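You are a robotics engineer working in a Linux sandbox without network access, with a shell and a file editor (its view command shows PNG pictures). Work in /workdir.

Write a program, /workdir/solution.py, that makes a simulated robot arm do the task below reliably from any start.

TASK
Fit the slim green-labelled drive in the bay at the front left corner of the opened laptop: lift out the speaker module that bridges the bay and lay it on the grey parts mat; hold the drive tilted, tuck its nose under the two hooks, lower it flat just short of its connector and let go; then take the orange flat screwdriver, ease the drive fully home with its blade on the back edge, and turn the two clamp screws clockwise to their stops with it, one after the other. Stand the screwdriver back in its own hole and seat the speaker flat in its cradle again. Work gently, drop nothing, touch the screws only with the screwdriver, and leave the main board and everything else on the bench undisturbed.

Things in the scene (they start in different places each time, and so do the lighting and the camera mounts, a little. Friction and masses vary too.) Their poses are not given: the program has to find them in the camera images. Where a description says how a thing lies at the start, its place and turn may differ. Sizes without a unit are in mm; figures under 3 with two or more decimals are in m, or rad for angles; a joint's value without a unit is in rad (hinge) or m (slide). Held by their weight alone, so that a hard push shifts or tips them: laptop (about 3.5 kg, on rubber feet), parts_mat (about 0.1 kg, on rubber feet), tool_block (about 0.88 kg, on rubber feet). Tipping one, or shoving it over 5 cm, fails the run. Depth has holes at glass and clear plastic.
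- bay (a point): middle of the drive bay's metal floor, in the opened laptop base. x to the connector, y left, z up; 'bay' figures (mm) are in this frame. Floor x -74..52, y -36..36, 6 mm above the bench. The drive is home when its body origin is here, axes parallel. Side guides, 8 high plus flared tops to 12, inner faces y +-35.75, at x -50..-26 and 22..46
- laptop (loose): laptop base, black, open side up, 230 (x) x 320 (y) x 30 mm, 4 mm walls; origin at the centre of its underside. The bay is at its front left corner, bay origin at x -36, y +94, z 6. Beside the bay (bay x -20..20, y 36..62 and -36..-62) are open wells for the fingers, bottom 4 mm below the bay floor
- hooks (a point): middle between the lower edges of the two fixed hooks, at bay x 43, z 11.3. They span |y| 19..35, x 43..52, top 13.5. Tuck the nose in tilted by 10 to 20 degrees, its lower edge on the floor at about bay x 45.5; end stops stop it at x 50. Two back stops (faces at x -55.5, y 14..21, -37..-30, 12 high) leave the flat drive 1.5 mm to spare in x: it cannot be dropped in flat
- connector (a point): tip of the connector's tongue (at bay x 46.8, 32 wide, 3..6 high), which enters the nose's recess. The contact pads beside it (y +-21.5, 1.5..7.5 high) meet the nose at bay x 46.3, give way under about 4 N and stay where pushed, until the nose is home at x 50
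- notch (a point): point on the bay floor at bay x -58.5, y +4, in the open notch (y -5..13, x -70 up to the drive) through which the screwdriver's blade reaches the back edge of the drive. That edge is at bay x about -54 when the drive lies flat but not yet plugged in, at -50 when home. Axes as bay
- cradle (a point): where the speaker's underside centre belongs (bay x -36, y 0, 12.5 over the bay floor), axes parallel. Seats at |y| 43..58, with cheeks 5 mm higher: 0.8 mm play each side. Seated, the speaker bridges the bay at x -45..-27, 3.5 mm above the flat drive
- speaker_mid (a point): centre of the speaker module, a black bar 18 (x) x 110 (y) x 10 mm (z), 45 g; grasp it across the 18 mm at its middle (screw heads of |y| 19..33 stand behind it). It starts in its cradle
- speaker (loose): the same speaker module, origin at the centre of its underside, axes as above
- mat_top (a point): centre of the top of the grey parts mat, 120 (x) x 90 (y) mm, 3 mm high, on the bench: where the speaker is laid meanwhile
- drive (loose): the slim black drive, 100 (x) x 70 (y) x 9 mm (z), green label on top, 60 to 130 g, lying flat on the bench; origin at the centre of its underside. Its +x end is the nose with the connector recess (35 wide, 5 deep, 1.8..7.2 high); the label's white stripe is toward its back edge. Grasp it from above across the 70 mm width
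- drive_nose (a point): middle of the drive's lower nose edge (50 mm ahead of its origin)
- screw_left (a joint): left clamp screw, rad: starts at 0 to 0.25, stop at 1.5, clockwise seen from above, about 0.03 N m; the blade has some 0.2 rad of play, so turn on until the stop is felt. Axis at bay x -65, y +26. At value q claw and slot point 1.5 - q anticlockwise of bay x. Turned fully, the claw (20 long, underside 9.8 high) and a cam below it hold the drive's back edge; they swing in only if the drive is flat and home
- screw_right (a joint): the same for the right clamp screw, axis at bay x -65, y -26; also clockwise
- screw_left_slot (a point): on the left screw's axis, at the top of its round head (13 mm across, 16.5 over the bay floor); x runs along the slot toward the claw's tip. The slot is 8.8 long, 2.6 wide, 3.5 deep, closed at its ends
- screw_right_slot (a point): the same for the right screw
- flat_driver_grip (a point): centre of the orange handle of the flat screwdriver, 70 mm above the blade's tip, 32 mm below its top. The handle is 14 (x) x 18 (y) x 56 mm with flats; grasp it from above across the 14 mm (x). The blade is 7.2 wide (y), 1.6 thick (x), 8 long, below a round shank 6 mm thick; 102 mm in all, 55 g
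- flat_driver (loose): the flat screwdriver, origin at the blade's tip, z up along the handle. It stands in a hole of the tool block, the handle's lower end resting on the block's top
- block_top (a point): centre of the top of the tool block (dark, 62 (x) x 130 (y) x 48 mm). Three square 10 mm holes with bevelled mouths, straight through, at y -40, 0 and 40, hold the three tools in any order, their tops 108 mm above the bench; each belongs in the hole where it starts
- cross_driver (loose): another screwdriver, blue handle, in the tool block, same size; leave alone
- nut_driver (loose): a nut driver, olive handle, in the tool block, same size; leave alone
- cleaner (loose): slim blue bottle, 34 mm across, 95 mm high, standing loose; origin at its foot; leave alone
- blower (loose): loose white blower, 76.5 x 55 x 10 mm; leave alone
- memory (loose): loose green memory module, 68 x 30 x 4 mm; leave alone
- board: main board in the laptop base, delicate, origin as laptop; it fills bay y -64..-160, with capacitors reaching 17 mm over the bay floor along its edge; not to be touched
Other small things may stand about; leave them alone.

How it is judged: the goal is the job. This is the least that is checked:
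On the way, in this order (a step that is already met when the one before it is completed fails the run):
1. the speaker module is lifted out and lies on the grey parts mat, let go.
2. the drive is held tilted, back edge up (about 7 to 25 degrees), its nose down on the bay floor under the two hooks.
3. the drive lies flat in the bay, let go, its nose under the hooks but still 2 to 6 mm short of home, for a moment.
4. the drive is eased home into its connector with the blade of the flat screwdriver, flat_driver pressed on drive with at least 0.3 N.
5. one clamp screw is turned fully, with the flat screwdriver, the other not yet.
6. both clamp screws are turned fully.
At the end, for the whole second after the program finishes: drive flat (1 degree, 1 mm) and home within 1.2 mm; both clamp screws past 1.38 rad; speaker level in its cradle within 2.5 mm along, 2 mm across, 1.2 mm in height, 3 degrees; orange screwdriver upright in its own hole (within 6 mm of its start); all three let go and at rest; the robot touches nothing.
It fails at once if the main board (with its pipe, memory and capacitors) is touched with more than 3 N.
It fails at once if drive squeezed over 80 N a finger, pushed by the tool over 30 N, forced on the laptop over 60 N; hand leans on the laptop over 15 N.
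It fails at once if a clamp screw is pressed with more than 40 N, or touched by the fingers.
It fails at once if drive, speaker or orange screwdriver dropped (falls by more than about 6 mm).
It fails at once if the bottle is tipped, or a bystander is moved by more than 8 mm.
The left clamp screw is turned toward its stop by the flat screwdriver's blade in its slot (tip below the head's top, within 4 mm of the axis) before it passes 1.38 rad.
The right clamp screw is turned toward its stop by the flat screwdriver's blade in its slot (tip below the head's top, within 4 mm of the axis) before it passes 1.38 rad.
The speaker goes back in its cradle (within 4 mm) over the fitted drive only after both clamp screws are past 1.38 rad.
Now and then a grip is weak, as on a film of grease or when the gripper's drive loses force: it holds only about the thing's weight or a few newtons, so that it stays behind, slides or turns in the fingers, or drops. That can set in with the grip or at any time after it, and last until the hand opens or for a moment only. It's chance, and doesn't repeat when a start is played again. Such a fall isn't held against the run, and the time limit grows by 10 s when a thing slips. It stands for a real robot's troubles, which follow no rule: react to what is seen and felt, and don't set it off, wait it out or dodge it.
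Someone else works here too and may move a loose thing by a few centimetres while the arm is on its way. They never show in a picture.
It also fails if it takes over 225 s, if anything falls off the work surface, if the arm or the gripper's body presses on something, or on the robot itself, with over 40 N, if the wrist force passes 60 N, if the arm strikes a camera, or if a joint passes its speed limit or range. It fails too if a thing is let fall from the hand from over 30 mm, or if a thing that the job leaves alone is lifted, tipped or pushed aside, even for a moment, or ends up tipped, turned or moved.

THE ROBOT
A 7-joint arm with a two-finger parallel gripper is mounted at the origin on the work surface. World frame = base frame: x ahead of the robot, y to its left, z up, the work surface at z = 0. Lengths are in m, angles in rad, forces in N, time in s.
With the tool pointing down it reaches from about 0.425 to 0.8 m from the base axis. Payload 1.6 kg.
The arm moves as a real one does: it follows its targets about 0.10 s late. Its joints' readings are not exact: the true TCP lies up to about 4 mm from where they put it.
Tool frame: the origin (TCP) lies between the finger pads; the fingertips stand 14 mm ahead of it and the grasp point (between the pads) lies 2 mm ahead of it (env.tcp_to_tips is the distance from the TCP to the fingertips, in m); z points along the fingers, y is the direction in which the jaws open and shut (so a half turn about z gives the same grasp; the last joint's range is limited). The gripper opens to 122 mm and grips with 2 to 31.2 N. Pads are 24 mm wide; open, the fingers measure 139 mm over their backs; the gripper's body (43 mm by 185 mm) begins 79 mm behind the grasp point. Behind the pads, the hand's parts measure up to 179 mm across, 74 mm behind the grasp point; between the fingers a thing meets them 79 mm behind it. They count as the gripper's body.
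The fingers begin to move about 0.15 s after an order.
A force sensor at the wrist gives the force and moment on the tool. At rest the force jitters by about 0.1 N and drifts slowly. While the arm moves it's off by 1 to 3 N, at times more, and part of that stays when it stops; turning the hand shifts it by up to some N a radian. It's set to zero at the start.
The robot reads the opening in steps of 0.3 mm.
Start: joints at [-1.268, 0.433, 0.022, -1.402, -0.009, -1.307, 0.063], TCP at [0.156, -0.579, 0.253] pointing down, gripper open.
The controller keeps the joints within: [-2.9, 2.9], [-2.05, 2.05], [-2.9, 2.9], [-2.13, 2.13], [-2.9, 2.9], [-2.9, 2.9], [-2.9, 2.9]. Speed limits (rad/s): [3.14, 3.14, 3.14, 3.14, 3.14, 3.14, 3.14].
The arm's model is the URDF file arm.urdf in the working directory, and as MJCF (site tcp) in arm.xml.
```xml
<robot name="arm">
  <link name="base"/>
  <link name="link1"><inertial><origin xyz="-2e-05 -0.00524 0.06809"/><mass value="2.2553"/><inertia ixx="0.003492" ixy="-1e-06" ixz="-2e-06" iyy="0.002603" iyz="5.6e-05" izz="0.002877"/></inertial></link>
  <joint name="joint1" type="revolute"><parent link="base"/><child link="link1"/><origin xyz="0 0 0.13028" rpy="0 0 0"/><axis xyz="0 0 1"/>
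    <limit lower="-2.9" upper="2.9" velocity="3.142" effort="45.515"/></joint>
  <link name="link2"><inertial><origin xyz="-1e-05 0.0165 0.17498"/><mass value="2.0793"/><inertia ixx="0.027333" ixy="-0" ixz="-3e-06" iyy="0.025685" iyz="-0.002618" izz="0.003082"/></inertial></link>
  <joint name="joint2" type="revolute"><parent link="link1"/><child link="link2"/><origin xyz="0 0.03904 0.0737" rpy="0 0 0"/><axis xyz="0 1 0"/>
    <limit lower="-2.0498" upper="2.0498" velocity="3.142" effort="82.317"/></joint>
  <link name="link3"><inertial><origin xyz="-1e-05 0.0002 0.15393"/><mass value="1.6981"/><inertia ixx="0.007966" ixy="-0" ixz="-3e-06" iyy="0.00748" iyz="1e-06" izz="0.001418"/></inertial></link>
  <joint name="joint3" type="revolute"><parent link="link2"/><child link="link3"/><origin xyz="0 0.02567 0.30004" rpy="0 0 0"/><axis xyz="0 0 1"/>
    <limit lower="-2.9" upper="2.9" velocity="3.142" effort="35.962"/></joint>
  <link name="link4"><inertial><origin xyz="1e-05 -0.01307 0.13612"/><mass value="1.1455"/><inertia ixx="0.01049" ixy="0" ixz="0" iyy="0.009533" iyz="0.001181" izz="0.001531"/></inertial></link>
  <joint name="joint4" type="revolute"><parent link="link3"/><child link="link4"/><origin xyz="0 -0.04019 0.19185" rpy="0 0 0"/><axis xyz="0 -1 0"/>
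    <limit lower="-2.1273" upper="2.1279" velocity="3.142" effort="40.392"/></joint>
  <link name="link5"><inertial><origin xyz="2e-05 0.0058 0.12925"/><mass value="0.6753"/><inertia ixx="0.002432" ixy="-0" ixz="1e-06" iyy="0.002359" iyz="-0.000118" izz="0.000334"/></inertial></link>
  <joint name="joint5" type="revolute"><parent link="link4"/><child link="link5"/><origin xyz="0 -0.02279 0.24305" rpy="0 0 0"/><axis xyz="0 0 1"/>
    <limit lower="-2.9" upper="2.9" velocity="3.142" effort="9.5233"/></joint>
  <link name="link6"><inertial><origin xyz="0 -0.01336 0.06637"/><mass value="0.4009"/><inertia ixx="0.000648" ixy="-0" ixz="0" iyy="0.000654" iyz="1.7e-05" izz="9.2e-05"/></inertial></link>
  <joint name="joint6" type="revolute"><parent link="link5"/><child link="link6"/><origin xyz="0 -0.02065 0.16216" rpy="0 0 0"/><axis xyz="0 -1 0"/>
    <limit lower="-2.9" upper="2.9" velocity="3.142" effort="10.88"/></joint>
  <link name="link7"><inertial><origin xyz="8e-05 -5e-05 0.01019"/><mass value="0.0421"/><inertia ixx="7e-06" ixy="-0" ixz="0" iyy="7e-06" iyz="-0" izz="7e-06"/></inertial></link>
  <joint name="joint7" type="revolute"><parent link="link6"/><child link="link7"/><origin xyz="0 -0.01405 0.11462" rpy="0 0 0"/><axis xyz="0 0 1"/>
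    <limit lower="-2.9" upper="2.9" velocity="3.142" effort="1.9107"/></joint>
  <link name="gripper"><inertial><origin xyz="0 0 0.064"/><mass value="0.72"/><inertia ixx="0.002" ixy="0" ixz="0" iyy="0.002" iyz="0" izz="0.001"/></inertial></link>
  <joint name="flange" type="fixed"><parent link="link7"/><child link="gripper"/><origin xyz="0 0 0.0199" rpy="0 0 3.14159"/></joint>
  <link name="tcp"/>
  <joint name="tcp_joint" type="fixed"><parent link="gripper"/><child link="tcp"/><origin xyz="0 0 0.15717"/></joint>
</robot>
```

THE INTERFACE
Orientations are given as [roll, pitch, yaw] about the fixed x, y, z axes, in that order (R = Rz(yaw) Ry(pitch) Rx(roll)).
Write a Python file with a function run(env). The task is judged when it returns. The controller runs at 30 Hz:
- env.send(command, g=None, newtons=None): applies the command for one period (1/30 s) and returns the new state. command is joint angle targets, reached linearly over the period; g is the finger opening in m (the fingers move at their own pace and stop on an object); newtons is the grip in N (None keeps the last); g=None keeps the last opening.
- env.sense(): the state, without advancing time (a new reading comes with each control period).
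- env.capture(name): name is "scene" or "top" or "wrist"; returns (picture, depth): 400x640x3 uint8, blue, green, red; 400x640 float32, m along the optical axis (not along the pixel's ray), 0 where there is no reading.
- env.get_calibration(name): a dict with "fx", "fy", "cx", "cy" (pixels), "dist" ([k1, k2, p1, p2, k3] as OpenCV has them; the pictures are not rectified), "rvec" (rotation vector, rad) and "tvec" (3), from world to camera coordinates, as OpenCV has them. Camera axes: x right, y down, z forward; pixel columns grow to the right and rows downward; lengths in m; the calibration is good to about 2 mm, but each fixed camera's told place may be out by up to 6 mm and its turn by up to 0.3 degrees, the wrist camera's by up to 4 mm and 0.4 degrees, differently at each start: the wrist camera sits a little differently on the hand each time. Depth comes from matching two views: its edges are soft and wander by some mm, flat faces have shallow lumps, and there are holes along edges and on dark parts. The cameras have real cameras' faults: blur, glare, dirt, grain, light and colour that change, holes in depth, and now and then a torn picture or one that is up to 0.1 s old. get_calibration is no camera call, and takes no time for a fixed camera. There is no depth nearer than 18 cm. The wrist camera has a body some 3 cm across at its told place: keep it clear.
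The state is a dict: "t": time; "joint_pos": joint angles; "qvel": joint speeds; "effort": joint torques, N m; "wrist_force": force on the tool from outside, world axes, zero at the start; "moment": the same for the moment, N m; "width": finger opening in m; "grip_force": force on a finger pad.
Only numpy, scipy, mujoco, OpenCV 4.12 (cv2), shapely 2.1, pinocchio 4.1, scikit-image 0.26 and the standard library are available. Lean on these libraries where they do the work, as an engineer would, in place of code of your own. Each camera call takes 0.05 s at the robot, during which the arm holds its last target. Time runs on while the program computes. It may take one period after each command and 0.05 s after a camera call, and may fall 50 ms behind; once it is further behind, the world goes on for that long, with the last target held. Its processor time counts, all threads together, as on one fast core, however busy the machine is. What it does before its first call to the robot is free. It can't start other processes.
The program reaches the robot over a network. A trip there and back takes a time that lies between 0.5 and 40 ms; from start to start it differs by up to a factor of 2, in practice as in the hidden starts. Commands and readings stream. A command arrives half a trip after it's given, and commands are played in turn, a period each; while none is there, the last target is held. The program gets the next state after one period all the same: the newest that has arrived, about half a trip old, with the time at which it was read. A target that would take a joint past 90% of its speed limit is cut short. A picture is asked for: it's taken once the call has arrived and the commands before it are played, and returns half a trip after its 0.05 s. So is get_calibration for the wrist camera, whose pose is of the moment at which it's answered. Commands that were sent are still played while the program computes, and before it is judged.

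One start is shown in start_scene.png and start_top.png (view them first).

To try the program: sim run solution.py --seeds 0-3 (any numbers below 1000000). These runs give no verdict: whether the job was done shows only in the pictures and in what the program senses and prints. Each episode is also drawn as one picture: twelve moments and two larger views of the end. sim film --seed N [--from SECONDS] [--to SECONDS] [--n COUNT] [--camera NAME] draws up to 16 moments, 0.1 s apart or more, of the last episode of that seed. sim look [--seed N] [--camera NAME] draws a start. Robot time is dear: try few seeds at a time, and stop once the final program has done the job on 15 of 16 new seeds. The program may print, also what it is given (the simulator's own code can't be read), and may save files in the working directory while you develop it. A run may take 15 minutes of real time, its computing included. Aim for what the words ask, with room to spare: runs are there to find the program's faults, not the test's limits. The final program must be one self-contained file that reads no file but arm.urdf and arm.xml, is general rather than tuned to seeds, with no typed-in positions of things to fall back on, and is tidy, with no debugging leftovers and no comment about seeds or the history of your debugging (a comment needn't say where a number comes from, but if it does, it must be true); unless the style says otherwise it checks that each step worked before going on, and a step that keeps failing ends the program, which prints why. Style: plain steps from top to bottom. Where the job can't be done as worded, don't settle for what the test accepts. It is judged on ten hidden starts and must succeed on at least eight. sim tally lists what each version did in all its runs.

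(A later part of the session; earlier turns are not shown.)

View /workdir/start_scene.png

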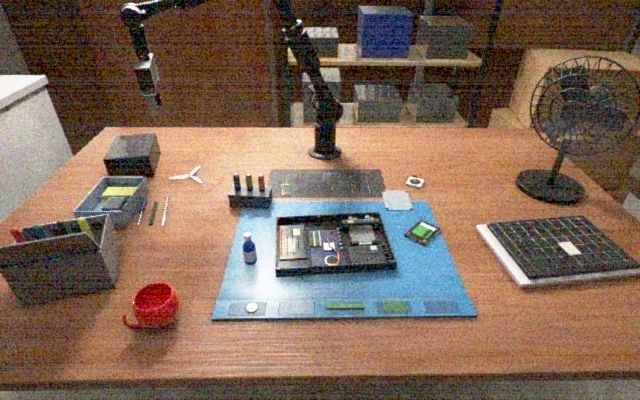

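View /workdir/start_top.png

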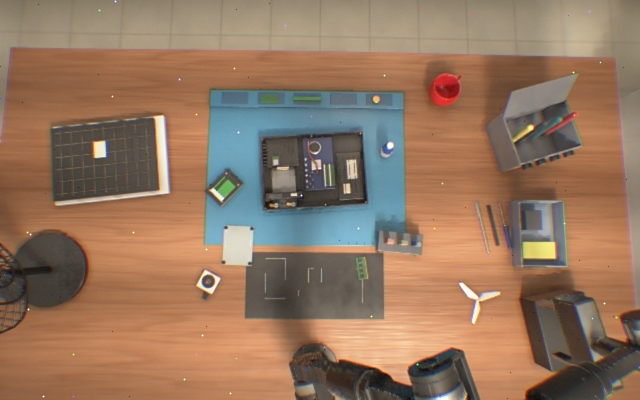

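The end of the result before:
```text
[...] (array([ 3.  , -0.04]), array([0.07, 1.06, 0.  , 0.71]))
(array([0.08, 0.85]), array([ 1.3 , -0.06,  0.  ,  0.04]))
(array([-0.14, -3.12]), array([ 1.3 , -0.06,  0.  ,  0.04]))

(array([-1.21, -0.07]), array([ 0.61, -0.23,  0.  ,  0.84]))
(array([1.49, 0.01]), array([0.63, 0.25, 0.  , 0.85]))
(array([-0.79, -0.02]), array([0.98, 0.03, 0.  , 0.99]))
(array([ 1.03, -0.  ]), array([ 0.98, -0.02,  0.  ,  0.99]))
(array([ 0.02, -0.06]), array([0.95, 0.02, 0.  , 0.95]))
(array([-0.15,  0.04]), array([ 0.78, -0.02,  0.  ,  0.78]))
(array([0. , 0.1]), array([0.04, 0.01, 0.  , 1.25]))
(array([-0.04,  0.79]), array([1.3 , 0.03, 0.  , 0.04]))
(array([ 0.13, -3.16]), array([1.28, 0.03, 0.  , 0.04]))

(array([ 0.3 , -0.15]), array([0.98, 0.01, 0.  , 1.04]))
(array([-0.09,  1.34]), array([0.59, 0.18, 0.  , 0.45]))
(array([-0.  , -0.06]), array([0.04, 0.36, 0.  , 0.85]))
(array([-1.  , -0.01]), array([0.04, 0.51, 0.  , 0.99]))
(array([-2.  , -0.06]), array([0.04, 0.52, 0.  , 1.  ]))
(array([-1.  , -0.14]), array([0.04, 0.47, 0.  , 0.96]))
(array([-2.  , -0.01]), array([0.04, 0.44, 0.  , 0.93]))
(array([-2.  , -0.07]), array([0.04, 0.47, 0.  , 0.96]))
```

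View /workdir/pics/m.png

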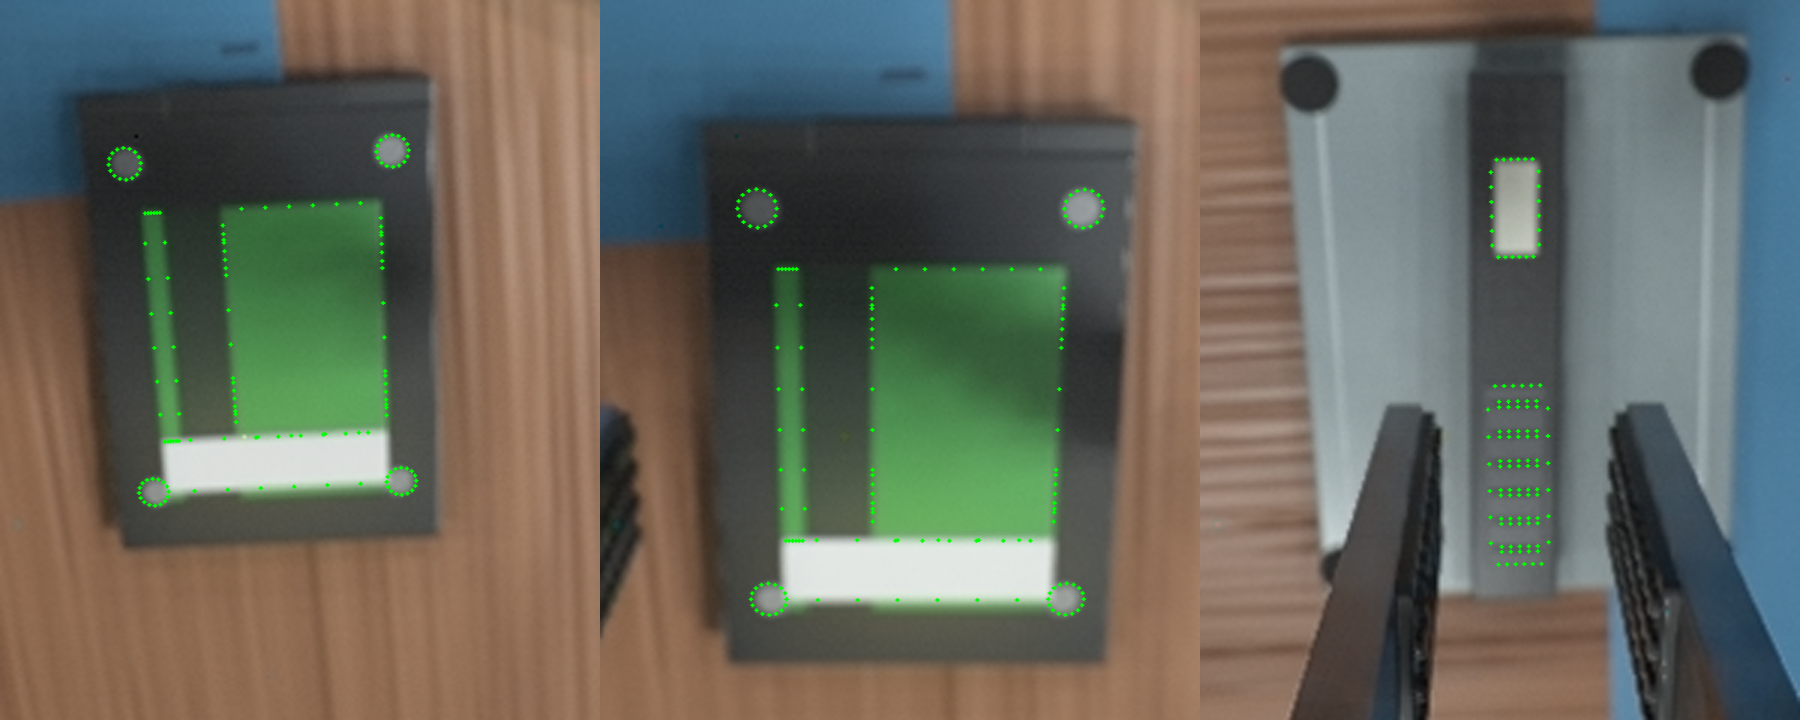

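```bash
cd /workdir; python3 - <<'E'
s=open('p_vis.py').read()
s=s.replace("for x, side in ((-36, 26.85), (36, 26.72)) for y in (-side, side)","for x in (-36, 36) for y in (-26.22, 26.22)")
a=s.index("SPEAKER_MARKS = ["); b=s.index("CLAW_MARK")
s=s[:a]+'''SPEAKER_MARKS = [patch(0, -30, 10.1, 9, 19, LIGHT), grille(10, 6.1, -1), grille(29.5, 46.1, 1)]
'''+s[b:]
s=s.replace('''# Marks in each thing's own''','''def grille(first, end, way):
    """Half of the speaker's grille: three dark slits, and the end of its lighter field."""
    edges = [(end, way)] + [(first + 6.5 * k + 0.6 * side, -side) for k in range(3) for side in (-1, 1)]
    rows = [(x, y, 10.1, 0, out, 0) for y, out in edges for x in (-3.5, 0, 3.5)]
    return *np.hsplit(np.array(rows), 2), LIGHT


# Marks in each thing's own''')
s=s.replace('''        shift = trials[np.argmax((np.sign(steps) * np.sqrt(np.abs(steps))).sum(1))]''','''        votes = (np.sign(steps) * np.sqrt(np.abs(steps))).mean(1)
        shift = trials[np.argmax(votes - 0.02 * norm(trials[:, :2], axis=1))]''')
s=s.replace('''    def spot(self''','''    def resting(self, T, box):
        """T, found in a level plane, moved and tilted onto the top face that the depth shows there."""
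        (x0, x1), (y0, y1), (_, top) = box
        grid = np.dstack([*np.meshgrid(np.linspace(x0, x1, 12), np.linspace(y0, y1, 12)), np.zeros((12, 12))])
        pixels = self.project(T @ pose(z=top), 0.6 * grid.reshape(-1, 3))
        pixels = pixels[self.visible(pixels)].round().astype(int)
        depth = self.depth[pixels[:, 1], pixels[:, 0]]
        if np.count_nonzero(depth) < 30:
            return T
        rays = np.c_[pixels, np.ones(len(pixels))] @ inv(self.K).T
        x, y, z = apply(inv(T) @ self.camera, (rays * depth[:, None])[depth > 0]).T
        slopes = least_squares(lambda p: np.r_[p[0] * x + p[1] * y + p[2] - z, 30 * p[:2]], [0, 0, top],
                               loss="soft_l1").x
        eye = (inv(T) @ self.camera)[:3, 3]
        centre = eye + ([0, 0, top] - eye) * (eye[2] - np.median(z)) / (eye[2] - top)
        return T @ pose(*centre, *np.degrees(np.arctan([slopes[1], -slopes[0]]))) @ pose(z=-top)

    def spot(self''')
open('p_vis.py','w').write(s)

s=open('p_arm.py').read()
s=s.replace('''        self.held_width = None
        self.wrenches''','''        self.held_width = None      # the opening while something is held
        self.lost_at = None         # where the hand was when it left the fingers
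        self.wrenches''')
s=s.replace('''            self.held_width = None
            raise Slipped("it has left the fingers")
''','''            self.held_width, self.lost_at = None, self.hand

    def check_hold(self):
        if self.lost_at is not None:
            raise Slipped("the held thing has left the fingers")
''')
s=s.replace('''                break

    def tare''','''                break
        self.check_hold()

    def tare''')
s=s.replace("            if until and until():","            if self.lost_at is not None or (until and until()):")
s=s.replace("        self.held_width = None\n        self.opening, self.newtons = opening","        self.held_width = self.lost_at = None\n        self.opening, self.newtons = opening")
open('p_arm.py','w').write(s)
E
cat > p_job.py <<'E'
# ---------------------------------------------------------------- the job

BAY_FLOOR = 6.0
CRADLE = pose(-36, 0, 12.5)
NOSE = pose(x=50)
NOTCH = pose(-58.5, 4, 3)                           # for the blade's tip
CARRY = 65                                          # TCP height that clears the laptop's walls
TOOLS_CLEAR = 130                                   # height that clears the tools and the bottle
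LYING = np.array([10, 10, 2, 0.2, 0.2, 5])          # doubt about a thing that lies level

# The nose's way into the bay: x, z, tilt, speed. The tilt shrinks all the way, so that no
# joint has to turn back while the nose is in the bay.
TUCK = [(35, 16, 22, 40), (38.5, 3, 19.5, 15), (39.5, 0.3, 18, 5), (45.2, 0, 13, 5),
        (46.2, 0, 7.5, 5), (46.6, 0, 2, 5), (46.6, 0, 0, 5)]

# enough: marks needed to trust a fit; grasp: the hand in the thing's frame;
# play: doubt about its pose between the pads
Thing = namedtuple("Thing", "name boxes grasp width newtons marks enough sketch play", defaults=[None] * 4)
SPEAKER = Thing("speaker", [SPEAKER_BOX], above(z=TIPS + 2.5, yaw=-90), 18, 20,
                SPEAKER_MARKS, 1, SPEAKER_SKETCH, np.array([0.1, 0.5, 1, 1, 0.01, 0.01]))
DRIVE = Thing("drive", [DRIVE_BOX], above(z=TIPS + 1.3), 70, 30,
              DRIVE_MARKS, 5, DRIVE_SKETCH, np.array([2, 1, 0.5, 0.3, 0.7, 1]))
DRIVER = Thing("screwdriver", [HANDLE_BOX, SHANK_BOX], above(z=64, yaw=90), 14, 31)


def top(thing):
    return thing.boxes[0][2][1]


class Job:
    def __init__(self, env):
        self.env = env
        self.arm = Arm(env)
        self.lens = env.get_calibration("wrist")
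        self.mount = inv(self.arm.hand) @ camera_pose(self.lens)
        self.overviews = []
        self.bay = self.mat = self.block = self.hole = self.drive_start = None
        self.places = {}                    # where speaker and drive were last known to lie
        self.claws = {}                     # their angles when last seen
        self.held = self.grip = None        # the thing in the hand, and its pose there

    def say(self, text):
        print(f"{self.arm.state['t']:6.1f} s  {text}")

    # ------------------------------------------------------------ seeing

    def survey(self):
        """Pictures from the fixed cameras."""
        self.overviews = []
        for name in ("top", "scene"):
            lens = self.env.get_calibration(name)
            self.overviews.append(View([self.env.capture(name) for _ in range(3)], lens, camera_pose(lens)))

    def candidates(self, known, layer, sketch, z, yaws, pitch, least, absolute=False):
        """Places to look for a thing: where it was, then where the fixed cameras see it."""
        if known is not None:
            yield known
            self.clear(220)
            self.arm.travel(above(330, -420, 250, -50))
            self.survey()
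        for view in self.overviews:
            found = view.search(layer(view), sketch, z, pose(x=450), 560, yaws, pitch, absolute)
            yield from [T for score, T in found if score > least and 330 < norm(T[:2, 3]) < 850][:2]

    def look(self):
        """A picture from the wrist camera."""
        frames = [self.env.capture("wrist") for _ in range(3)]
        self.arm.step(self.arm.q)
        self.arm.check_hold()
        hand = self.arm.hand
        view = View(frames, self.lens, hand @ self.mount, hand)
        gap = self.arm.width / 2
        for side in (-1, 1):
            view.hide(hand, ((-14, 14), (side * (gap - 1), side * (gap + 12)), (-80, TIPS + 2)))
        return view

    def search_bay(self, view):
        for _, guess in view.search(view.tones(), LAPTOP_SKETCH, 9, self.bay, 60, np.arange(-18, 19, 1.5), 2)[:2]:
            bay, count = view.fit(LAPTOP_MARKS, guess, LYING * [1, 1, 1, 2, 2, 1])
            self.say(f"  search bay {parts(bay).round(2)} {count}") #D
            if count >= 6:
                self.bay = bay
                return True
        return False

    def see_bay(self, view):
        bay, count = view.fit(LAPTOP_MARKS, self.bay, np.array([3, 3, 1, 0.06, 0.06, 0.5]), 5)
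        self.say(f"  bay {parts(inv(self.bay) @ bay).round(2)} {count}") #D
        if count >= 6:
            self.bay = bay
        elif not self.search_bay(view):
            raise Failed("the bay is not to be seen")

    def upright(self, T):
        """T stood truly level. The joint readings give the bench a slight slope, which
        is known at the bay and turns with the base joint."""
        swing = pose(yaw=np.degrees(np.arctan2(T[1, 3], T[0, 3]) - np.arctan2(self.bay[1, 3], self.bay[0, 3])))
        slope = (swing @ self.bay @ pose(yaw=-heading(self.bay)) @ inv(swing))[:3, :3]
        T = level(T, T[2, 3])
        T[:3, :3] = slope @ T[:3, :3]
        return T

    def in_bay(self, T):
        return parts(inv(self.bay) @ T)

    # ------------------------------------------------------------ the thing in the hand

    def carried(self):
        return self.arm.hand @ self.grip

    def gauge(self, view):
        """Measure the held thing's pose in the hand, and hide it in the view. True if it has slipped."""
        thing, before = self.held, self.grip
        if thing is DRIVER:
            self.grip = self.gauge_driver(view)
        else:
            T, count = view.fit(thing.marks, view.hand @ before, thing.play)
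            self.grip = inv(view.hand) @ (T if count >= thing.enough else self.gauge_slipped(view))
        for box in thing.boxes:
            view.hide(view.hand @ self.grip, box)
        change = parts(inv(before) @ self.grip)
        if thing is not DRIVER: self.say(f"  {thing.name} in hand {change.round(2)} {count} {parts(self.grip @ thing.grasp).round(2)}") #D
        return norm(change[:3]) > 1.6 or norm(change[3:]) > 2

    def gauge_slipped(self, view):
        """Search the held thing among the poses that sliding and turning between the pads allow."""
        thing, layer, found = self.held, view.tones(), []
        for tilt, sink in product((0, -10, 10, -20, 20, -32, 32), (0, 6)):
            guess = view.hand @ pose(z=sink, pitch=tilt) @ self.grip
            found += view.search(layer, thing.sketch, top(thing), guess, 15, [0], 1.2)[:1]
        return view.fit(thing.marks, max(found, key=itemgetter(0))[1], 6 * thing.play, 8)[0]

    def gauge_driver(self, view):
        """The screwdriver's pose in the hand, from where the orange of its handle begins and ends."""
        def placed(x):
            return pose(z=x[0], pitch=x[1]) @ self.grip

        ends = view.project(view.hand @ self.grip, HANDLE_ENDS)
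        rows = np.arange(150, 399, 0.5)
        columns = np.polyval(np.polyfit(ends[:, 1], ends[:, 0], 1), rows)
        orange = view.sample(np.dstack(np.broadcast_arrays(columns + np.c_[-4:5], rows))).mean(0) @ ORANGE
        centre = np.searchsorted(rows, view.project(view.hand, (9, 0, -2))[1])
        pale = np.flatnonzero(orange < 0.5 * np.median(orange[centre - 20:centre + 20]))
        slope, found = gaussian_filter1d(orange, 1.5, order=1), []
        for sign, edge in ((1, pale[pale < centre][-1:]), (-1, pale[pale > centre][:1])):
            if not len(edge) or not 5 <= edge[0] < len(rows) - 6:
                raise Failed("the screwdriver's handle is not to be seen")
            near = slice(edge[0] - 5, edge[0] + 6)
            found.append(np.average(rows[near], weights=np.maximum(sign * slope[near], 1e-3) ** 3))
        x = least_squares(lambda x: view.project(view.hand @ placed(x), HANDLE_ENDS)[:, 1] - found, [0.0, 0.0]).x
        self.say(f"  handle rows {(found - ends[:, 1]).round(2)} {x.round(2)}") #D
        return placed(x) if abs(x[0]) > 2 or abs(x[1]) > 1.5 else self.grip

    def inspect(self):
        """Look, and make sure that the held thing is still where it was in the fingers."""
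        view = self.look()
        if self.gauge(view):
            raise Slipped(f"the {self.held.name} has moved in the fingers")
        return view

    # ------------------------------------------------------------ handling

    def clear(self, z):
        """Rise until the TCP is at least this high."""
        if self.arm.target[2, 3] < z - 1:
            self.arm.lift(z - self.arm.target[2, 3], 130)

    def touch_down(self, depth, newtons=1.5, speed=5):
        """Go down by at most `depth`. True if something was met."""
        arm = self.arm
        arm.wait(0.1)
        arm.tare()
        down = self.upright(arm.target)[:3, 2] * -depth
        return arm.glide(pose(*down) @ arm.target, speed, mode=FIXED_BASE, until=lambda: arm.felt()[2] > newtons)

    def aim(self, goal, gap):
        """Bring the held thing to `gap` above a pose in the bay frame, correcting by what is seen."""
        arm = self.arm
        goal = raised(goal, gap)
        arm.glide(self.bay @ raised(goal, 7), 90, self.grip, turn=70)
        self.see_bay(self.inspect())
        arm.glide(self.bay @ goal, 20, self.grip)
        arm.rest_base()
        for _ in range(3):
            self.see_bay(self.inspect())
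            miss = (self.bay @ goal - self.carried())[:2, 3]
            self.say(f"  aim miss {miss.round(2)}") #D
            if norm(miss) < 0.2:
                break
            arm.glide(pose(*miss) @ arm.target @ self.grip, 5, self.grip, WRIST)

    def grasp(self, thing, place):
        arm = self.arm
        goal = place @ thing.grasp
        arm.glide(raised(goal, 14), 70)
        arm.tare()
        arm.glide(goal, 15, until=lambda: arm.felt()[2] > 2.5)
        if arm.hand[2, 3] > goal[2, 3] + 2:
            arm.lift(40)
            raise Failed(f"the fingers met something beside the {thing.name}")
        arm.fingers(0, thing.newtons)
        self.say(f"grasp {thing.name} {arm.width:.1f} {arm.state['grip_force']:.1f} F {arm.felt().round(2)}") #D
        if abs(arm.width - thing.width) > 2.5:
            self.release(thing, 60)
            raise Failed(f"the fingers missed the {thing.name}")
        # The pads centre and align the thing; only its place in their plane is left as it lay.
        x, _, z, _, pitch, _ = parts(inv(arm.hand) @ goal)
        self.held, self.grip = thing, pose(x=x, z=z, pitch=pitch) @ inv(thing.grasp)
        arm.held_width = arm.width

    def test_lift(self, height):
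        """Lift a little. If the thing does not come along, put it back."""
        self.arm.lift(height, 15)
        try:
            self.inspect()
        except Slipped:
            self.arm.check_hold()
            self.touch_down(height, speed=10)
            self.release(self.held, 60)
            raise

    def release(self, thing, rise):
        self.held = None
        self.arm.fingers(thing.width + (7 if thing is SPEAKER else 12))
        self.arm.lift(rise, 110)

    def find(self, thing):
        """Where the speaker or the drive lies."""
        arm = self.arm
        for guess in self.candidates(self.places.get(thing.name), View.tones, thing.sketch, top(thing),
                                     range(0, 360, 12), 4, 0.55):
            guess = self.upright(guess)
            self.clear(CARRY + 10)
            arm.fingers(thing.width + 50, wait=False)
            arm.travel(level(guess, 80) @ thing.grasp)
            view = self.look()
            for score, T in view.search(view.tones(), thing.sketch, top(thing), guess, 75, range(0, 360, 5), 1.6)[:2]:
                resting = view.resting(T, thing.boxes[0])
                flat = resting[2, 3] < 6.5 and lean(resting) < 5
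                T, count = view.fit(thing.marks, T if flat else resting, LYING * (1 if flat else [1, 1, 1, 15, 15, 1]), 7)
                self.say(f"find {thing.name} {score:.2f} {count} {parts(T).round(2)} {resting[2, 3]:.1f} {lean(resting):.1f}") #D
                if score > 0.45 and count >= thing.enough:
                    return T
        raise Failed(f"the {thing.name} was not found")

    def take(self, thing):
        """Grasp the speaker or the drive wherever it lies."""
        arm = self.arm
        place = self.places.get(thing.name)
        if thing is DRIVE or not self.cradled(place):
            place = self.find(thing)
        cradled = thing is SPEAKER and self.cradled(place)
        arm.fingers(thing.width + (7 if cradled else 14), wait=False)
        arm.travel(raised(place, 30) @ thing.grasp)
        view = self.look()
        if cradled:
            self.see_bay(view)
            place, count = view.fit(thing.marks, self.bay @ CRADLE, np.array([0.5, 1, 0.02, 0.02, 0.02, 0.02]))
            self.say(f"speaker {parts(inv(self.bay @ CRADLE) @ place).round(2)} {count}") #D
        else:
            place, count = view.fit(thing.marks, place, LYING * [1, 1, 0.3, 1, 1, 0.3])
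            self.say(f"{thing.name} {parts(place).round(2)} {count}") #D
        self.places[thing.name] = place
        if count < thing.enough:
            self.places[thing.name] = raised(place, 4)
            raise Failed(f"the {thing.name} is not where it was")
        self.grasp(thing, place)
        self.gauge(self.look())

    def cradled(self, speaker):
        return norm(self.in_bay(speaker)[:3] - CRADLE[:3, 3]) < 3

    def lay(self, place):
        """Lay the held thing down on a level surface and let go."""
        arm, thing = self.arm, self.held
        arm.glide(raised(place, 18), 80, self.grip)
        self.gauge(self.look())
        firm = norm(parts(self.grip @ thing.grasp)) < 3
        arm.glide(raised(place, 3.5 if firm else 12), 35, self.grip)
        met = self.touch_down(20)
        self.say(f"laid {met} {parts(inv(place) @ self.carried()).round(2)} F {arm.felt().round(1)}") #D
        if not met:
            raise Failed(f"the {thing.name} met nothing when it was lowered")
        self.places[thing.name] = place
        self.release(thing, 60)

    def find_mat(self):
        self.clear(CARRY)
        for guess in self.candidates(self.mat, View.greyness, MAT_SKETCH, 3, np.arange(-90, 90, 7.5), 4, 0.6):
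            self.arm.travel(guess @ above(-20, 0, CARRY + 15))
            view = self.look()
            self.gauge(view)
            score, mat = view.search(view.greyness(), MAT_SKETCH, 3, guess, 60, range(-30, 31, 3), 1.5)[0]
            self.say(f"mat {parts(mat).round(1)} {score:.2f}") #D
            if score > 0.45:
                self.mat = mat
                return
        raise Failed("the parts mat was not found")

    def find_block(self):
        """Go and look at the tool block; returns the picture."""
        height = TOOLS_CLEAR + (self.grip[2, 3] if self.held else 64)
        self.clear(height)
        for guess in self.candidates(self.block, View.heights, BLOCK_SKETCH, 48, np.arange(-90, 90, 7.5), 5, 0.5, True):
            self.arm.travel(guess @ above(0, 60, height, -90))
            view = self.look()
            if self.held:
                self.gauge(view)
            score, block = view.search(view.heights(), BLOCK_SKETCH, 48, guess, 60, range(-30, 31, 2), 2, True)[0]
            self.say(f"block {parts(block).round(1)} {score:.2f}") #D
            if score > 0.6:
                self.block = block
                return view
        raise Failed("the tool block was not found")

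    def take_driver(self):
        """Fetch the orange screwdriver to the bay, unless it is in the hand already."""
        arm = self.arm
        if self.held:
            return
        arm.fingers(80, wait=False)
        view = self.find_block()
        grid = np.dstack([*np.meshgrid(np.arange(-12, 13), np.arange(-12, 13)), np.full((25, 25), 95)])
        holes = [pose(y=y) for y in (-40, 0, 40)]
        self.hole = max(holes, key=lambda hole: (view.sample(view.project(self.block @ hole, grid)) @ [0, -1, 1]).mean())
        guess = self.upright(self.block @ self.hole @ pose(z=6, yaw=180))
        arm.travel(guess @ above(0, -72, 135, 90))
        view = self.look()
        score, place = view.search(view.image @ ORANGE, HANDLE_SKETCH, 99, guess, 10, range(-30, 31, 2), 0.5)[0]
        place, count = view.fit([CAP_MARK], place, np.array([5, 5, 0.01, 0.01, 0.01, 0.01]))
        self.say(f"tool {self.hole[1, 3]} {parts(inv(guess) @ place).round(1)} {score:.2f} {count}") #D
        if score < 0.5 or not count:
            raise Failed("the orange screwdriver was not found in the block")
        arm.fingers(34, wait=False)
        arm.glide(place @ pose(z=66) @ DRIVER.grasp, 130)
        self.grasp(DRIVER, place)
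        self.test_lift(12)
        self.clear(TOOLS_CLEAR + 64)
        self.inspect()
        arm.travel(self.bay @ raised(NOTCH, TOOLS_CLEAR - 10) @ inv(self.grip))
        self.see_bay(self.inspect())

    # ------------------------------------------------------------ the steps

    def find_laptop(self):
        self.survey()
        for guess in self.candidates(None, View.tones, LAPTOP_SKETCH, 14, range(0, 360, 6), 6, 0.3):
            self.arm.travel(guess @ above(-20, -20, 190, 60))
            self.bay = raised(guess, BAY_FLOOR)
            if self.search_bay(self.look()):
                return
        raise Failed("the laptop was not found")

    def calibrate_camera(self):
        """Turn the last joint over the bay, and find the camera's true place from the three views."""
        arm, views = self.arm, []
        arm.travel(self.bay @ above(-15, -10, 105, 90))
        for turn in (0, 90, 90):
            if turn:
                arm.travel(arm.target @ pose(yaw=turn))
            view = self.look()
            if not self.search_bay(view):
                raise Failed("the bay is not to be seen")
            views.append((view, view.spots(LAPTOP_MARKS, self.bay, 2)))

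        def misfits(x):
            for view, _ in views:
                view.camera = view.hand @ pose(*x[:6]) @ self.mount
            pixels = [view.misfit(self.bay @ pose(*x[6:]), spots).ravel() for view, spots in views]
            return np.r_[np.concatenate(pixels), 0.12 * x[:6] / [4, 4, 0.01, 0.4, 0.4, 0.01]]

        rough = least_squares(misfits, np.zeros(12))
        fine = least_squares(misfits, rough.x, loss=robust(len(rough.fun) - 6), f_scale=0.3)
        self.say(f"calibrated {fine.x.round(2)} {np.median(np.abs(fine.fun)):.2f}") #D
        if np.median(np.abs(fine.fun)) > 0.3:
            raise Failed("the views of the bay do not agree")
        self.mount = pose(*fine.x[:6]) @ self.mount
        self.bay = self.bay @ pose(*fine.x[6:])

    def calibrate_height(self):
        """Touch the speaker's top with the closed fingers: turning cannot tell the camera's height."""
        arm = self.arm
        touching = CRADLE @ above(z=top(SPEAKER) + TIPS, yaw=-90)
        arm.fingers(0, 10, wait=False)
        arm.glide(self.bay @ raised(touching, 25), 90)
        self.see_bay(self.look())
        arm.glide(self.bay @ raised(touching, 5), 40)
        met = self.touch_down(10, speed=4)
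        error = self.in_bay(arm.hand)[2] - touching[2, 3]
        self.say(f"fingertips {error:.2f} F {arm.felt().round(1)}") #D
        arm.lift(22)
        if not met:
            raise Failed("the speaker is not in its cradle")
        self.mount = pose(z=-error) @ self.mount
        self.bay = raised(self.bay, error)
        self.places["speaker"] = self.bay @ CRADLE

    def park_speaker(self):
        if not self.held:
            self.take(SPEAKER)
            self.test_lift(4)
        self.find_mat()
        self.lay(self.upright(self.mat @ pose(z=3, yaw=90)))
        place, count = self.look().fit(SPEAKER_MARKS, self.places["speaker"], LYING * [1, 1, 0.3, 1, 1, 0.1], 10)
        self.say(f"speaker on mat {parts(inv(self.places['speaker']) @ place).round(2)} {count}") #D
        if not count:
            raise Failed("the speaker does not lie on the mat")

    def insert_drive(self):
        arm = self.arm
        self.take(DRIVE)
        if self.drive_start is None:
            self.drive_start = self.places["drive"]
        if not self.withdraw_drive():
            self.test_lift(4)
        self.clear(CARRY)
        arm.travel(self.bay @ pose(30, 0, 45, pitch=25) @ inv(self.grip @ NOSE))
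        arm.wait(0.2)
        arm.tare()
        for x, z, tilt, speed in TUCK:
            view = self.look()
            # Once the nose is down the bay carries the drive, and a slip is only allowed for.
            if self.gauge(view) and z > 0:
                raise Slipped("the drive has moved in the fingers")
            self.see_bay(view)
            self.say(f"nose {self.in_bay(self.carried() @ NOSE).round(2)} F {arm.felt(self.bay, 6).round(2)}") #D
            if arm.glide(self.bay @ pose(x, 0, z, pitch=tilt), speed, self.grip @ NOSE, turn=5,
                         until=lambda: norm(arm.felt()[:3]) > 14):
                raise Failed("the drive jams")
        self.say(f"flat F {arm.felt(self.bay, 6).round(2)}") #D
        self.places["drive"] = self.carried()
        self.release(DRIVE, 60)
        if not 2 < self.drive_short(self.look()) < 6:
            raise Failed("the drive does not lie just short of its connector")

    def withdraw_drive(self):
        """Take the held drive's nose back out from under the hooks. False if it is not there."""
        x, y, z, _, tilt, _ = self.in_bay(self.carried() @ NOSE)
        if not (35 < x < 52 and abs(y) < 5 and z < 6):
            return False
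        for x, z, tilt in ((min(x, 46), max(z, 0.3), max(tilt, 13)), (38, 1.5, 18), (35, 20, 20)):
            self.arm.glide(self.bay @ pose(x, 0, z, pitch=tilt), 12, self.grip @ NOSE, turn=10)
        return True

    def drive_short(self, view):
        """How far the drive, lying flat in the bay, is from home."""
        self.see_bay(view)
        place, count = view.fit(DRIVE_MARKS, self.bay @ pose(x=-2), np.array([3, 1, 0.3, 0.2, 0.5, 1]))
        x, y, z, roll, pitch, _ = self.in_bay(place)
        self.say(f"drive in bay {self.in_bay(place).round(2)} {count}") #D
        if count < 4 or abs(y) > 2 or abs(z) > 1.5 or max(abs(roll), abs(pitch)) > 2.5:
            raise Failed("the drive does not lie flat in the bay")
        return -x

    def push_drive_home(self):
        arm = self.arm
        self.take_driver()
        self.aim(NOTCH, 11)
        if self.touch_down(11, 2, 12):
            arm.lift(25)
            raise Failed("the blade does not enter the notch")
        arm.tare()
        start = arm.target @ self.grip
        arm.glide(start @ pose(x=20), 5, self.grip, WRIST, until=lambda: arm.felt(self.bay)[0] < -11)
        self.say(f"pushed {self.in_bay(self.carried()).round(2)} F {arm.felt(self.bay).round(2)}") #D
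        arm.glide(start, 20, self.grip, WRIST)
        arm.lift(28, 60)
        view = self.look()
        slipped = self.gauge(view)
        if self.drive_short(view) > 0.6:
            raise (Slipped if slipped else Failed)("the drive is not home")
        if slipped:
            self.return_driver()

    def claw_angle(self, view, side):
        """Degrees that a clamp screw's claw points anticlockwise of bay x."""
        axis = self.bay @ pose(*SCREWS[side])
        grid = np.dstack([*np.meshgrid(np.arange(10, 19), np.arange(-4, 5)), np.full((9, 9), 12)])
        angle = max(range(-14, 104, 2), key=lambda a: (view.sample(view.project(axis @ pose(yaw=a), grid)) @ BRASS).mean())
        spots = view.spots([CLAW_MARK], axis @ pose(yaw=angle), 2)
        if not spots:
            raise Failed(f"the {side} claw is not to be seen")
        self.claws[side] = least_squares(lambda a: view.misfit(axis @ pose(yaw=a[0]), spots).ravel(), [angle]).x[0]
        self.say(f"claw {side} {angle} {self.claws[side]:.1f}") #D
        return self.claws[side]

    def turn_screw(self, side):
        arm = self.arm
        self.take_driver()
        head = pose(*SCREWS[side], HEAD_TOP)
        arm.glide(self.bay @ head @ pose(z=14, yaw=self.claws.get(side, 80) - 90), 90, self.grip, turn=70)
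        view = self.inspect()
        self.see_bay(view)
        angle = self.claw_angle(view, side)
        for offset in ((0, 0), (0.5, 0), (-0.5, 0), (0, 0.9), (0, -0.9)):
            self.aim(head @ pose(yaw=angle - 90) @ pose(*offset), 2)
            self.touch_down(self.in_bay(self.carried())[2] - HEAD_TOP + 2.8, speed=4)
            self.say(f"blade {parts(inv(self.bay @ head @ pose(yaw=angle - 90)) @ self.carried()).round(2)} F {arm.felt(self.bay).round(2)}") #D
            if self.in_bay(self.carried())[2] < HEAD_TOP - 1.6:
                break
        else:
            raise Failed(f"the blade does not enter the {side} slot")
        start = arm.target @ self.grip
        arm.glide(start @ pose(yaw=-max(angle - 2, 0)), 10, self.grip, WRIST, turn=40,
                  until=lambda: arm.felt()[5] > 0.3)
        self.say(f"turned F {arm.felt(self.bay).round(2)}") #D
        arm.tare()
        stopped = arm.glide(start @ pose(yaw=-angle - 25), 10, self.grip, WRIST, turn=8,
                            until=lambda: arm.felt()[5] > 0.08)
        self.say(f"stop {stopped} {heading(inv(self.bay) @ self.carried()) + 90:.1f} F {arm.felt(self.bay).round(2)}") #D
        arm.glide(arm.target @ self.grip @ pose(yaw=6), 10, self.grip, WRIST)
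        arm.lift(17, 40)
        view = self.look()
        slipped = self.gauge(view)
        self.see_bay(view)
        if self.claw_angle(view, side) > 3.5:
            raise (Slipped if slipped else Failed)(f"the {side} screw is not at its stop")
        if slipped:
            self.return_driver()

    def return_driver(self):
        arm = self.arm
        if not self.held:
            return
        self.find_block()
        hole = self.upright(self.block @ self.hole @ pose(yaw=180))
        arm.glide(hole @ pose(z=TOOLS_CLEAR - 10), 120, self.grip)
        arm.glide(hole @ pose(z=68), 100, self.grip)
        view = self.look()
        self.gauge(view)
        score, hole = view.search(view.image @ LIGHT, HOLE_SKETCH, 48, hole, 5, [0], 0.5)[0]
        hole, count = view.fit([HOLE_MARK], hole, np.array([3, 3, 0.01, 0.01, 0.01, 0.01]), 3)
        self.say(f"hole {parts(inv(self.block @ self.hole) @ hole).round(1)} {score:.2f} {count}") #D
        arm.glide(hole @ pose(z=53), 40, self.grip)
        if not self.touch_down(12, 2, 12) and not self.touch_down(31, 3, 40):
            self.touch_down(12)
        self.say(f"stood {parts(inv(hole) @ self.carried()).round(2)} F {arm.felt().round(1)}") #D
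        if self.carried()[2, 3] > 16:
            raise Failed("the screwdriver does not go down into its hole")
        self.release(DRIVER, 100)

    def seat_speaker(self):
        arm = self.arm
        self.take(SPEAKER)
        self.test_lift(4)
        self.clear(CARRY)
        arm.travel(self.bay @ raised(CRADLE, 30) @ inv(self.grip))
        self.see_bay(self.inspect())
        self.aim(CRADLE, 7)
        self.touch_down(10)
        self.say(f"seated {parts(inv(self.bay @ CRADLE) @ self.carried()).round(2)} F {arm.felt(self.bay).round(2)}") #D
        if self.in_bay(self.carried())[2] > CRADLE[2, 3] + 2:
            raise Failed("the speaker does not go down into its cradle")
        self.release(SPEAKER, 45)
        view = self.look()
        self.see_bay(view)
        place, count = view.fit(SPEAKER_MARKS, self.bay @ CRADLE, np.array([2, 1, 1, 1, 0.01, 0.1]))
        self.say(f"speaker in cradle {parts(inv(self.bay @ CRADLE) @ place).round(2)} {count}") #D
        self.places["speaker"] = place if count else raised(place, 4)
        if not count or norm(self.in_bay(place)[:3] - CRADLE[:3, 3]) > 2:
            raise Failed("the speaker is not seated")

    # ------------------------------------------------------------ when a step fails

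    def recover(self, slipped):
        """Put down what is held, so that the next try begins with a fresh grip."""
        arm, thing = self.arm, self.held
        if thing and arm.lost_at is not None:
            self.places[thing.name] = level(arm.lost_at @ self.grip, 0)
            self.held = None
            arm.fingers(thing.width + 7)
            if thing is DRIVER:
                self.clear(TOOLS_CLEAR + 64)
        elif thing is DRIVER and slipped:
            self.return_driver()
        elif thing is DRIVER:
            arm.lift(20, 40)
        elif thing is DRIVE:
            self.withdraw_drive()
            self.clear(CARRY + 20)
            arm.travel(raised(self.drive_start, CARRY) @ inv(self.grip))
            self.lay(self.drive_start)
        elif thing is SPEAKER:
            self.park_speaker()

    def attempt(self, step, *arguments):
        """Do a step; after a failure recover and try again, up to four times in all."""
        failure = None
        for _ in range(4):
            try:
                if failure:
                    self.recover(isinstance(failure, Slipped))
                return step(*arguments)
            except Failed as error:
                failure = error
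                self.say(f"{step.__name__}: {failure}")
        raise Failed(f"{step.__name__} keeps failing: {failure}")


def run(env):
    job = Job(env)
    try:
        job.attempt(job.find_laptop)
        job.attempt(job.calibrate_camera)
        job.attempt(job.calibrate_height)
        job.attempt(job.park_speaker)
        job.attempt(job.insert_drive)
        job.attempt(job.push_drive_home)
        job.attempt(job.turn_screw, "left")
        job.attempt(job.turn_screw, "right")
        job.attempt(job.return_driver)
        job.attempt(job.seat_speaker)
        job.say("Done.")
    except Failed as failure:
        job.say(f"Stopped: {failure}")
E
sed -i 's/from itertools import chain/from itertools import product\nfrom operator import itemgetter/; s/^from scipy.optimize import least_squares/from scipy.ndimage import gaussian_filter1d\nfrom scipy.optimize import least_squares/' p_head.py
cat > mk.sh <<'E'
cd /workdir; cat p_head.py p_arm.py p_vis.py p_job.py | grep -v ' #D$' > solution.py; cat p_head.py p_arm.py p_vis.py p_job.py p_dev.py > dev.py
E
sh mk.sh; sim run dev.py --seeds 1
```

```text
seed 1: stopped at 148.27 s: the program stopped with an error, or used up its computing time (148.27 s, 2.93 s of it while the program computed)
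  peaks (forces smoothed over 0.04 s; joint_speed as a share of its limit): {'wrist_N': 11.77, 'joint_speed': 0.7}
  printed:
    Traceback (most recent call last):
      File "/workdir/dev.py", line 1167, in run
        pickle.dump((log,views,{k:getattr(jobs[0],k,None) for k in ('mount','grip','bay')}),open(f'd/r_{tag}.pkl','wb'))
        ~~~~~~~~~~~^^^^^^^^^^^^^^^^^^^^^^^^^^^^^^^^^^^^^^^^^^^^^^^^^^^^^^^^^^^^^^^^^^^^^^^^^^^^^^^^^^^^^^^^^^^^^^^^^^^^^
    OSError: [Errno 27] File too large
    TAG 0.4968
       3.9 s    search bay [561.19 201.2    5.76   0.23  -0.22   5.83] 19
       6.0 s    search bay [561.81 200.33   5.72   0.28  -0.15   5.86] 18
       8.3 s    search bay [561.37 203.65   5.79   0.44   0.     5.94] 17
      10.6 s    search bay [564.85 204.08   6.1    0.59  -0.32   5.8 ] 14
      10.6 s  calibrated [ 1.41  1.45 -0.   -0.13  0.14 -0.   -1.75 -1.71 -0.15 -0.14  0.14  0.06] 0.09
      12.5 s    bay [-0.2  -0.22  0.06 -0.06  0.06 -0.02] 16
      15.3 s  fingertips 0.35 F [-0.9  0.1  4.3 -0.   0.1 -0. ]
      17.3 s    bay [ 0.   -0.06 -0.08 -0.04 -0.02 -0.  ] 13
      17.3 s  speaker [0.09 0.42 0.   0.   0.   0.  ] 3
      20.0 s  grasp speaker 17.8 20.0 F [ 0.15 -0.18  0.18  0.    0.    0.  ]
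      20.2 s    speaker in hand [-0.04 -0.47  0.6  -0.16 -0.   -0.  ] 3 [ 0.3   0.04 -0.61  0.    0.15  0.  ]
      21.3 s    speaker in hand [ 0.   -0.18  0.27 -0.23  0.   -0.  ] 3 [ 0.41  0.04 -0.88  0.    0.38  0.  ]
      24.4 s    speaker in hand [ 0.09  0.32 -0.4   0.13  0.    0.  ] 3 [ 0.13 -0.05 -0.47 -0.    0.25 -0.  ]
      24.4 s  mat [534.4 359.6   0.    0.    0.   -3. ] 0.66
      26.7 s    speaker in hand [-0.02  0.01 -0.01  0.02 -0.   -0.  ] 3 [ 0.12 -0.03 -0.47 -0.    0.24 -0.  ]
      29.0 s  laid True [ 0.05  0.12  0.61  0.03  0.05 -0.  ] F [-0.  -0.1  3.7 -0.  -0.   0. ]
      31.2 s  speaker on mat [0.38 0.17 0.17 0.01 0.   0.  ] 3
      34.0 s  find drive 0.92 9 [370.64 373.29   0.14   0.28   0.29 -93.16] -0.1 0.9
      35.8 s  drive [370.86 372.98   0.11   0.27   0.21 -93.2 ] 9
      38.4 s  grasp drive 69.8 30.0 F [ 0.14  0.23 -0.02 -0.   -0.   -0.01]
      38.6 s    drive in hand [ 0.26 -0.02 -0.04  0.02  0.07 -0.01] 9 [ 0.42  0.03  0.03  0.02 -0.06  0.01]
      39.6 s    drive in hand [-0.02 -0.   -0.04  0.05  0.02 -0.02] 9 [ 0.4   0.04  0.08  0.06 -0.08  0.04]
      43.9 s    drive in hand [-0.29  0.15 -0.14  0.09  0.23  0.02] 7 [ 0.16 -0.09  0.21  0.15 -0.31  0.01]
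      43.9 s    bay [-0.41  0.07 -0.89  0.   -0.04  0.04] 12
      43.9 s  nose [30.    0.36 45.62  0.11 25.28 -0.01] F [ 0.08 -0.03 -0.04  0.    0.    0.  ]
      45.5 s    drive in hand [-0.03 -0.    0.02  0.    0.07  0.03] 7 [ 0.15 -0.09  0.19  0.15 -0.38 -0.02]
      45.5 s    bay [-0.17 -0.1  -0.   -0.01 -0.03  0.04] 13
      45.5 s  nose [35.16  0.31 15.95  0.03 22.1   0.01] F [-0.   -0.21  0.34 -0.01  0.03  0.  ]
      47.2 s    drive in hand [-0.02  0.   -0.02  0.02 -0.01  0.01] 8 [ 0.13 -0.08  0.21  0.18 -0.37 -0.02]
      47.2 s    bay [ 0.12  0.04  0.13 -0.01 -0.03 -0.05] 13
      47.2 s  nose [38.43 -0.15  2.94  0.02 19.51  0.04] F [ 0.24 -0.19  0.5  -0.01  0.05  0.  ]
      48.4 s    drive in hand [-0.    0.   -0.01  0.01 -0.02 -0.01] 8 [ 0.12 -0.08  0.22  0.19 -0.35 -0.02]
      48.4 s    bay [-0.03  0.02 -0.03 -0.04 -0.02 -0.01] 13
      48.4 s  nose [39.57 -0.13  0.37  0.04 17.99 -0.  ] F [ 0.47 -0.07  0.79 -0.01  0.07  0.01]
      50.2 s    drive in hand [-0.04 -0.02 -0.02 -0.07 -0.17  0.02] 7 [ 0.04 -0.08  0.24  0.12 -0.18 -0.04]
      50.2 s    bay [ 0.07 -0.04 -0.01 -0.01 -0.02 -0.04] 13
      50.2 s  nose [44.7  -0.1   0.21 -0.08 12.9   0.02] F [-1.04 -0.65  2.05 -0.02  0.32 -0.  ]
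      52.0 s    drive in hand [ 0.   -0.02 -0.03 -0.01 -0.25 -0.03] 7 [-0.02 -0.07  0.27  0.11  0.07 -0.01]
      52.0 s    bay [ 0.12 -0.03  0.29  0.06  0.06  0.01] 15
      52.0 s  nose [45.45 -0.01 -0.06 -0.09  7.26 -0.12] F [-3.11 -0.68  3.63 -0.12  0.7   0.01]
      53.8 s    drive in hand [-0.06  0.   -0.09 -0.03 -0.1  -0.  ] 7 [-0.11 -0.08  0.35  0.08  0.17 -0.01]
      53.8 s    bay [ 0.02 -0.08  0.01 -0.05 -0.01 -0.03] 13
      53.8 s  nose [46.47  0.18 -0.03  0.02  1.91  0.04] F [-5.3  -0.89  4.59 -0.25  1.   -0.05]
      54.8 s  flat F [-4.12 -0.81  4.8  -0.25  0.88 -0.06]
      56.9 s    bay [ 0.22  0.27  0.19  0.02 -0.02  0.03] 17
      56.9 s  drive in bay [-3.4   0.17  0.29 -0.02  0.37 -0.01] 9
      61.2 s  block [ 567.  -445.3    0.     0.     0.    17. ] 0.95
      62.8 s  tool 40.0 [ 0.8 -0.6 -0.  -0.   0.   6. ] 0.89 1
      67.7 s  grasp screwdriver 14.0 31.0 F [-0.08 -0.47 -0.16 -0.02  0.01  0.01]
      69.3 s    handle rows [1.42 2.2 ] [-1.48 -0.24]
      71.2 s    handle rows [1.44 1.63] [-1.42 -0.5 ]
      74.1 s    handle rows [1.42 1.32] [-1.37 -0.62]
      74.1 s    bay [ 0.36  0.38 -0.48  0.04 -0.02  0.01] 17
      76.4 s    handle rows [1.52 1.32] [-1.45 -0.69]
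      76.4 s    bay [-0.14 -0.58  0.71 -0.02  0.01 -0.02] 13
      77.3 s    handle rows [1.51 1.35] [-1.45 -0.67]
      77.3 s    bay [ 0.03 -0.07 -0.05  0.04  0.05 -0.03] 12
      77.3 s    aim miss [-0.01  0.24]
      78.0 s    handle rows [1.52 1.33] [-1.45 -0.69]
      78.0 s    bay [-0.02  0.04  0.08  0.03  0.06 -0.03] 13
      78.0 s    aim miss [-0.05  0.1 ]
      83.2 s  pushed [-49.61   3.69   1.93  -0.17  -1.69  -0.07] F [-11.6    0.75   2.57   0.09   2.7   -0.01]
      86.0 s    handle rows [1.51 1.3 ] [-1.44 -0.7 ]
      86.0 s    bay [ 0.02  0.12  0.07  0.02 -0.01  0.03] 13
      86.0 s  drive in bay [-0.02  0.16  0.29 -0.04 -0.06  0.11] 8
      87.8 s    handle rows [1.59 1.62] [-1.55 -0.62]
      87.8 s    bay [-0.23  0.59 -0.24  0.03 -0.01  0.04] 16
      87.8 s  claw left 78 79.1
      88.6 s    handle rows [1.58 1.62] [-1.54 -0.62]
      88.6 s    bay [ 0.15 -0.66 -0.02 -0.02 -0.02 -0.09] 16
      89.8 s    handle rows [1.55 1.67] [-1.53 -0.58]
      89.8 s    bay [-0.07 -0.04  0.02  0.04 -0.05  0.04] 15
      89.8 s    aim miss [-0.09 -0.01]
      91.5 s  blade [ 0.19 -0.08 -2.74 -0.05  0.04 -0.06] F [ 0.08  0.07 -0.09 -0.01 -0.    0.  ]
      93.8 s  turned F [ 3.13 -1.55 -0.11  0.01  0.    0.03]
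      97.6 s  stop False -25.0 F [-0.7  -1.45  0.66 -0.09  0.24 -0.02]
      99.5 s    handle rows [1.77 2.07] [-1.76 -0.58]
      99.5 s    bay [-0.26  0.42  0.5   0.01 -0.    0.08] 9
      99.5 s  claw left 0 -0.1
     102.2 s    handle rows [1.5  1.41] [-1.45 -0.64]
     102.2 s    bay [ 0.54 -0.5  -0.07 -0.07  0.07 -0.07] 18
     102.2 s  claw right 74 75.3
     103.4 s    handle rows [1.52 1.65] [-1.5  -0.56]
     103.4 s    bay [ 0.08 -0.04  0.02  0.    0.05 -0.  ] 18
     104.4 s    handle rows [1.54 1.74] [-1.53 -0.54]
     104.4 s    bay [-0.01 -0.02  0.08  0.01  0.02 -0.01] 18
     104.4 s    aim miss [-0.05  0.  ]
     106.0 s  blade [-0.03  0.08 -2.79 -0.   -0.02  0.03] F [-0.09 -0.   -0.24 -0.    0.   -0.  ]
     108.3 s  turned F [ 2.82 -1.85  0.19 -0.07 -0.02  0.03]
     112.1 s  stop False -25.0 F [ 1.08 -1.07  0.06  0.02 -0.18 -0.02]
     114.0 s    handle rows [1.71 2.2 ] [-1.73 -0.49]
     114.0 s    bay [-0.12  0.15  0.02 -0.02  0.05  0.08] 13
     114.0 s  claw right 0 1.1
     118.2 s    handle rows [1.46 1.57] [-1.44 -0.54]
     118.2 s  block [ 567.6 -445.8    0.     0.     0.    17. ] 0.92
     121.5 s    handle rows [1.52 1.26] [-1.45 -0.72]
     121.5 s  hole [  -1.3    2.4   -0.     0.6    0.1 -180. ] 0.77 1
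     126.9 s  stood [-0.04 -0.04  5.93 -0.03  0.03  0.02] F [-0.1  0.   3.3  0.   0.  -0. ]
     132.3 s  find speaker 0.69 3 [534.34 359.94   3.09   0.35  -0.22  87.37] 3.2 0.3
     133.6 s  speaker [534.11 359.7    3.06   0.29  -0.28  87.32] 3
     136.3 s  grasp speaker 17.8 20.0 F [ 0.27  0.1   0.6   0.01 -0.    0.  ]
     136.5 s    speaker in hand [-0.01 -0.08  0.48 -0.25 -0.   -0.  ] 3 [ 0.24  0.01 -0.48  0.    0.25  0.  ]
     137.6 s    speaker in hand [-0.   -0.09  0.1  -0.11 -0.    0.  ] 3 [ 0.29  0.01 -0.59  0.    0.36  0.  ]
     140.6 s    speaker in hand [-0.05 -0.37  0.41 -0.21 -0.   -0.  ] 3 [ 0.6   0.06 -0.99  0.    0.57  0.  ]
     140.6 s    bay [-0.29  0.09 -0.37 -0.06 -0.02  0.02] 14
     141.6 s    speaker in hand [-0.01 -0.02  0.01  0.05 -0.   -0.  ] 3 [ 0.63  0.07 -1.    0.    0.52  0.  ]
     141.6 s    bay [ 0.07 -0.11 -0.04  0.01 -0.03 -0.04] 13
     142.8 s    speaker in hand [-0.   -0.01  0.01  0.03 -0.   -0.  ] 3 [ 0.65  0.07 -1.01  0.    0.49  0.  ]
     142.8 s    bay [-0.05 -0.14  0.06  0.02  0.01  0.02] 12
     142.8 s    aim miss [ 0.01 -0.23]
     143.4 s    speaker in hand [-0.   -0.03  0.06 -0.04 -0.   -0.  ] 3 [ 0.66  0.08 -1.07  0.    0.53  0.  ]
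     143.4 s    bay [-0.06  0.08 -0.04 -0.   -0.01  0.  ] 13
     143.4 s    aim miss [-0.18  0.11]
     144.1 s    speaker in hand [ 0.01 -0.14  0.28 -0.17  0.    0.  ] 3 [ 0.75  0.07 -1.35  0.    0.7   0.  ]
     144.1 s    bay [-0.01  0.   -0.   -0.01  0.   -0.01] 13
     144.1 s    aim miss [-0.02  0.35]
     146.3 s  seated [ 0.19  0.25  1.21 -0.14 -0.01  0.  ] F [-0.28 -0.12  3.08 -0.12  0.07 -0.02]
     148.3 s    bay [0.07 0.16 0.06 0.   0.   0.03] 16
     148.3 s  speaker in cradle [ 0.19  0.68  0.68 -0.07  0.    0.  ] 3
     148.3 s  Done.
seed 1 drawn, picture: /workdir/pics/film_23_1.png
1 run
```

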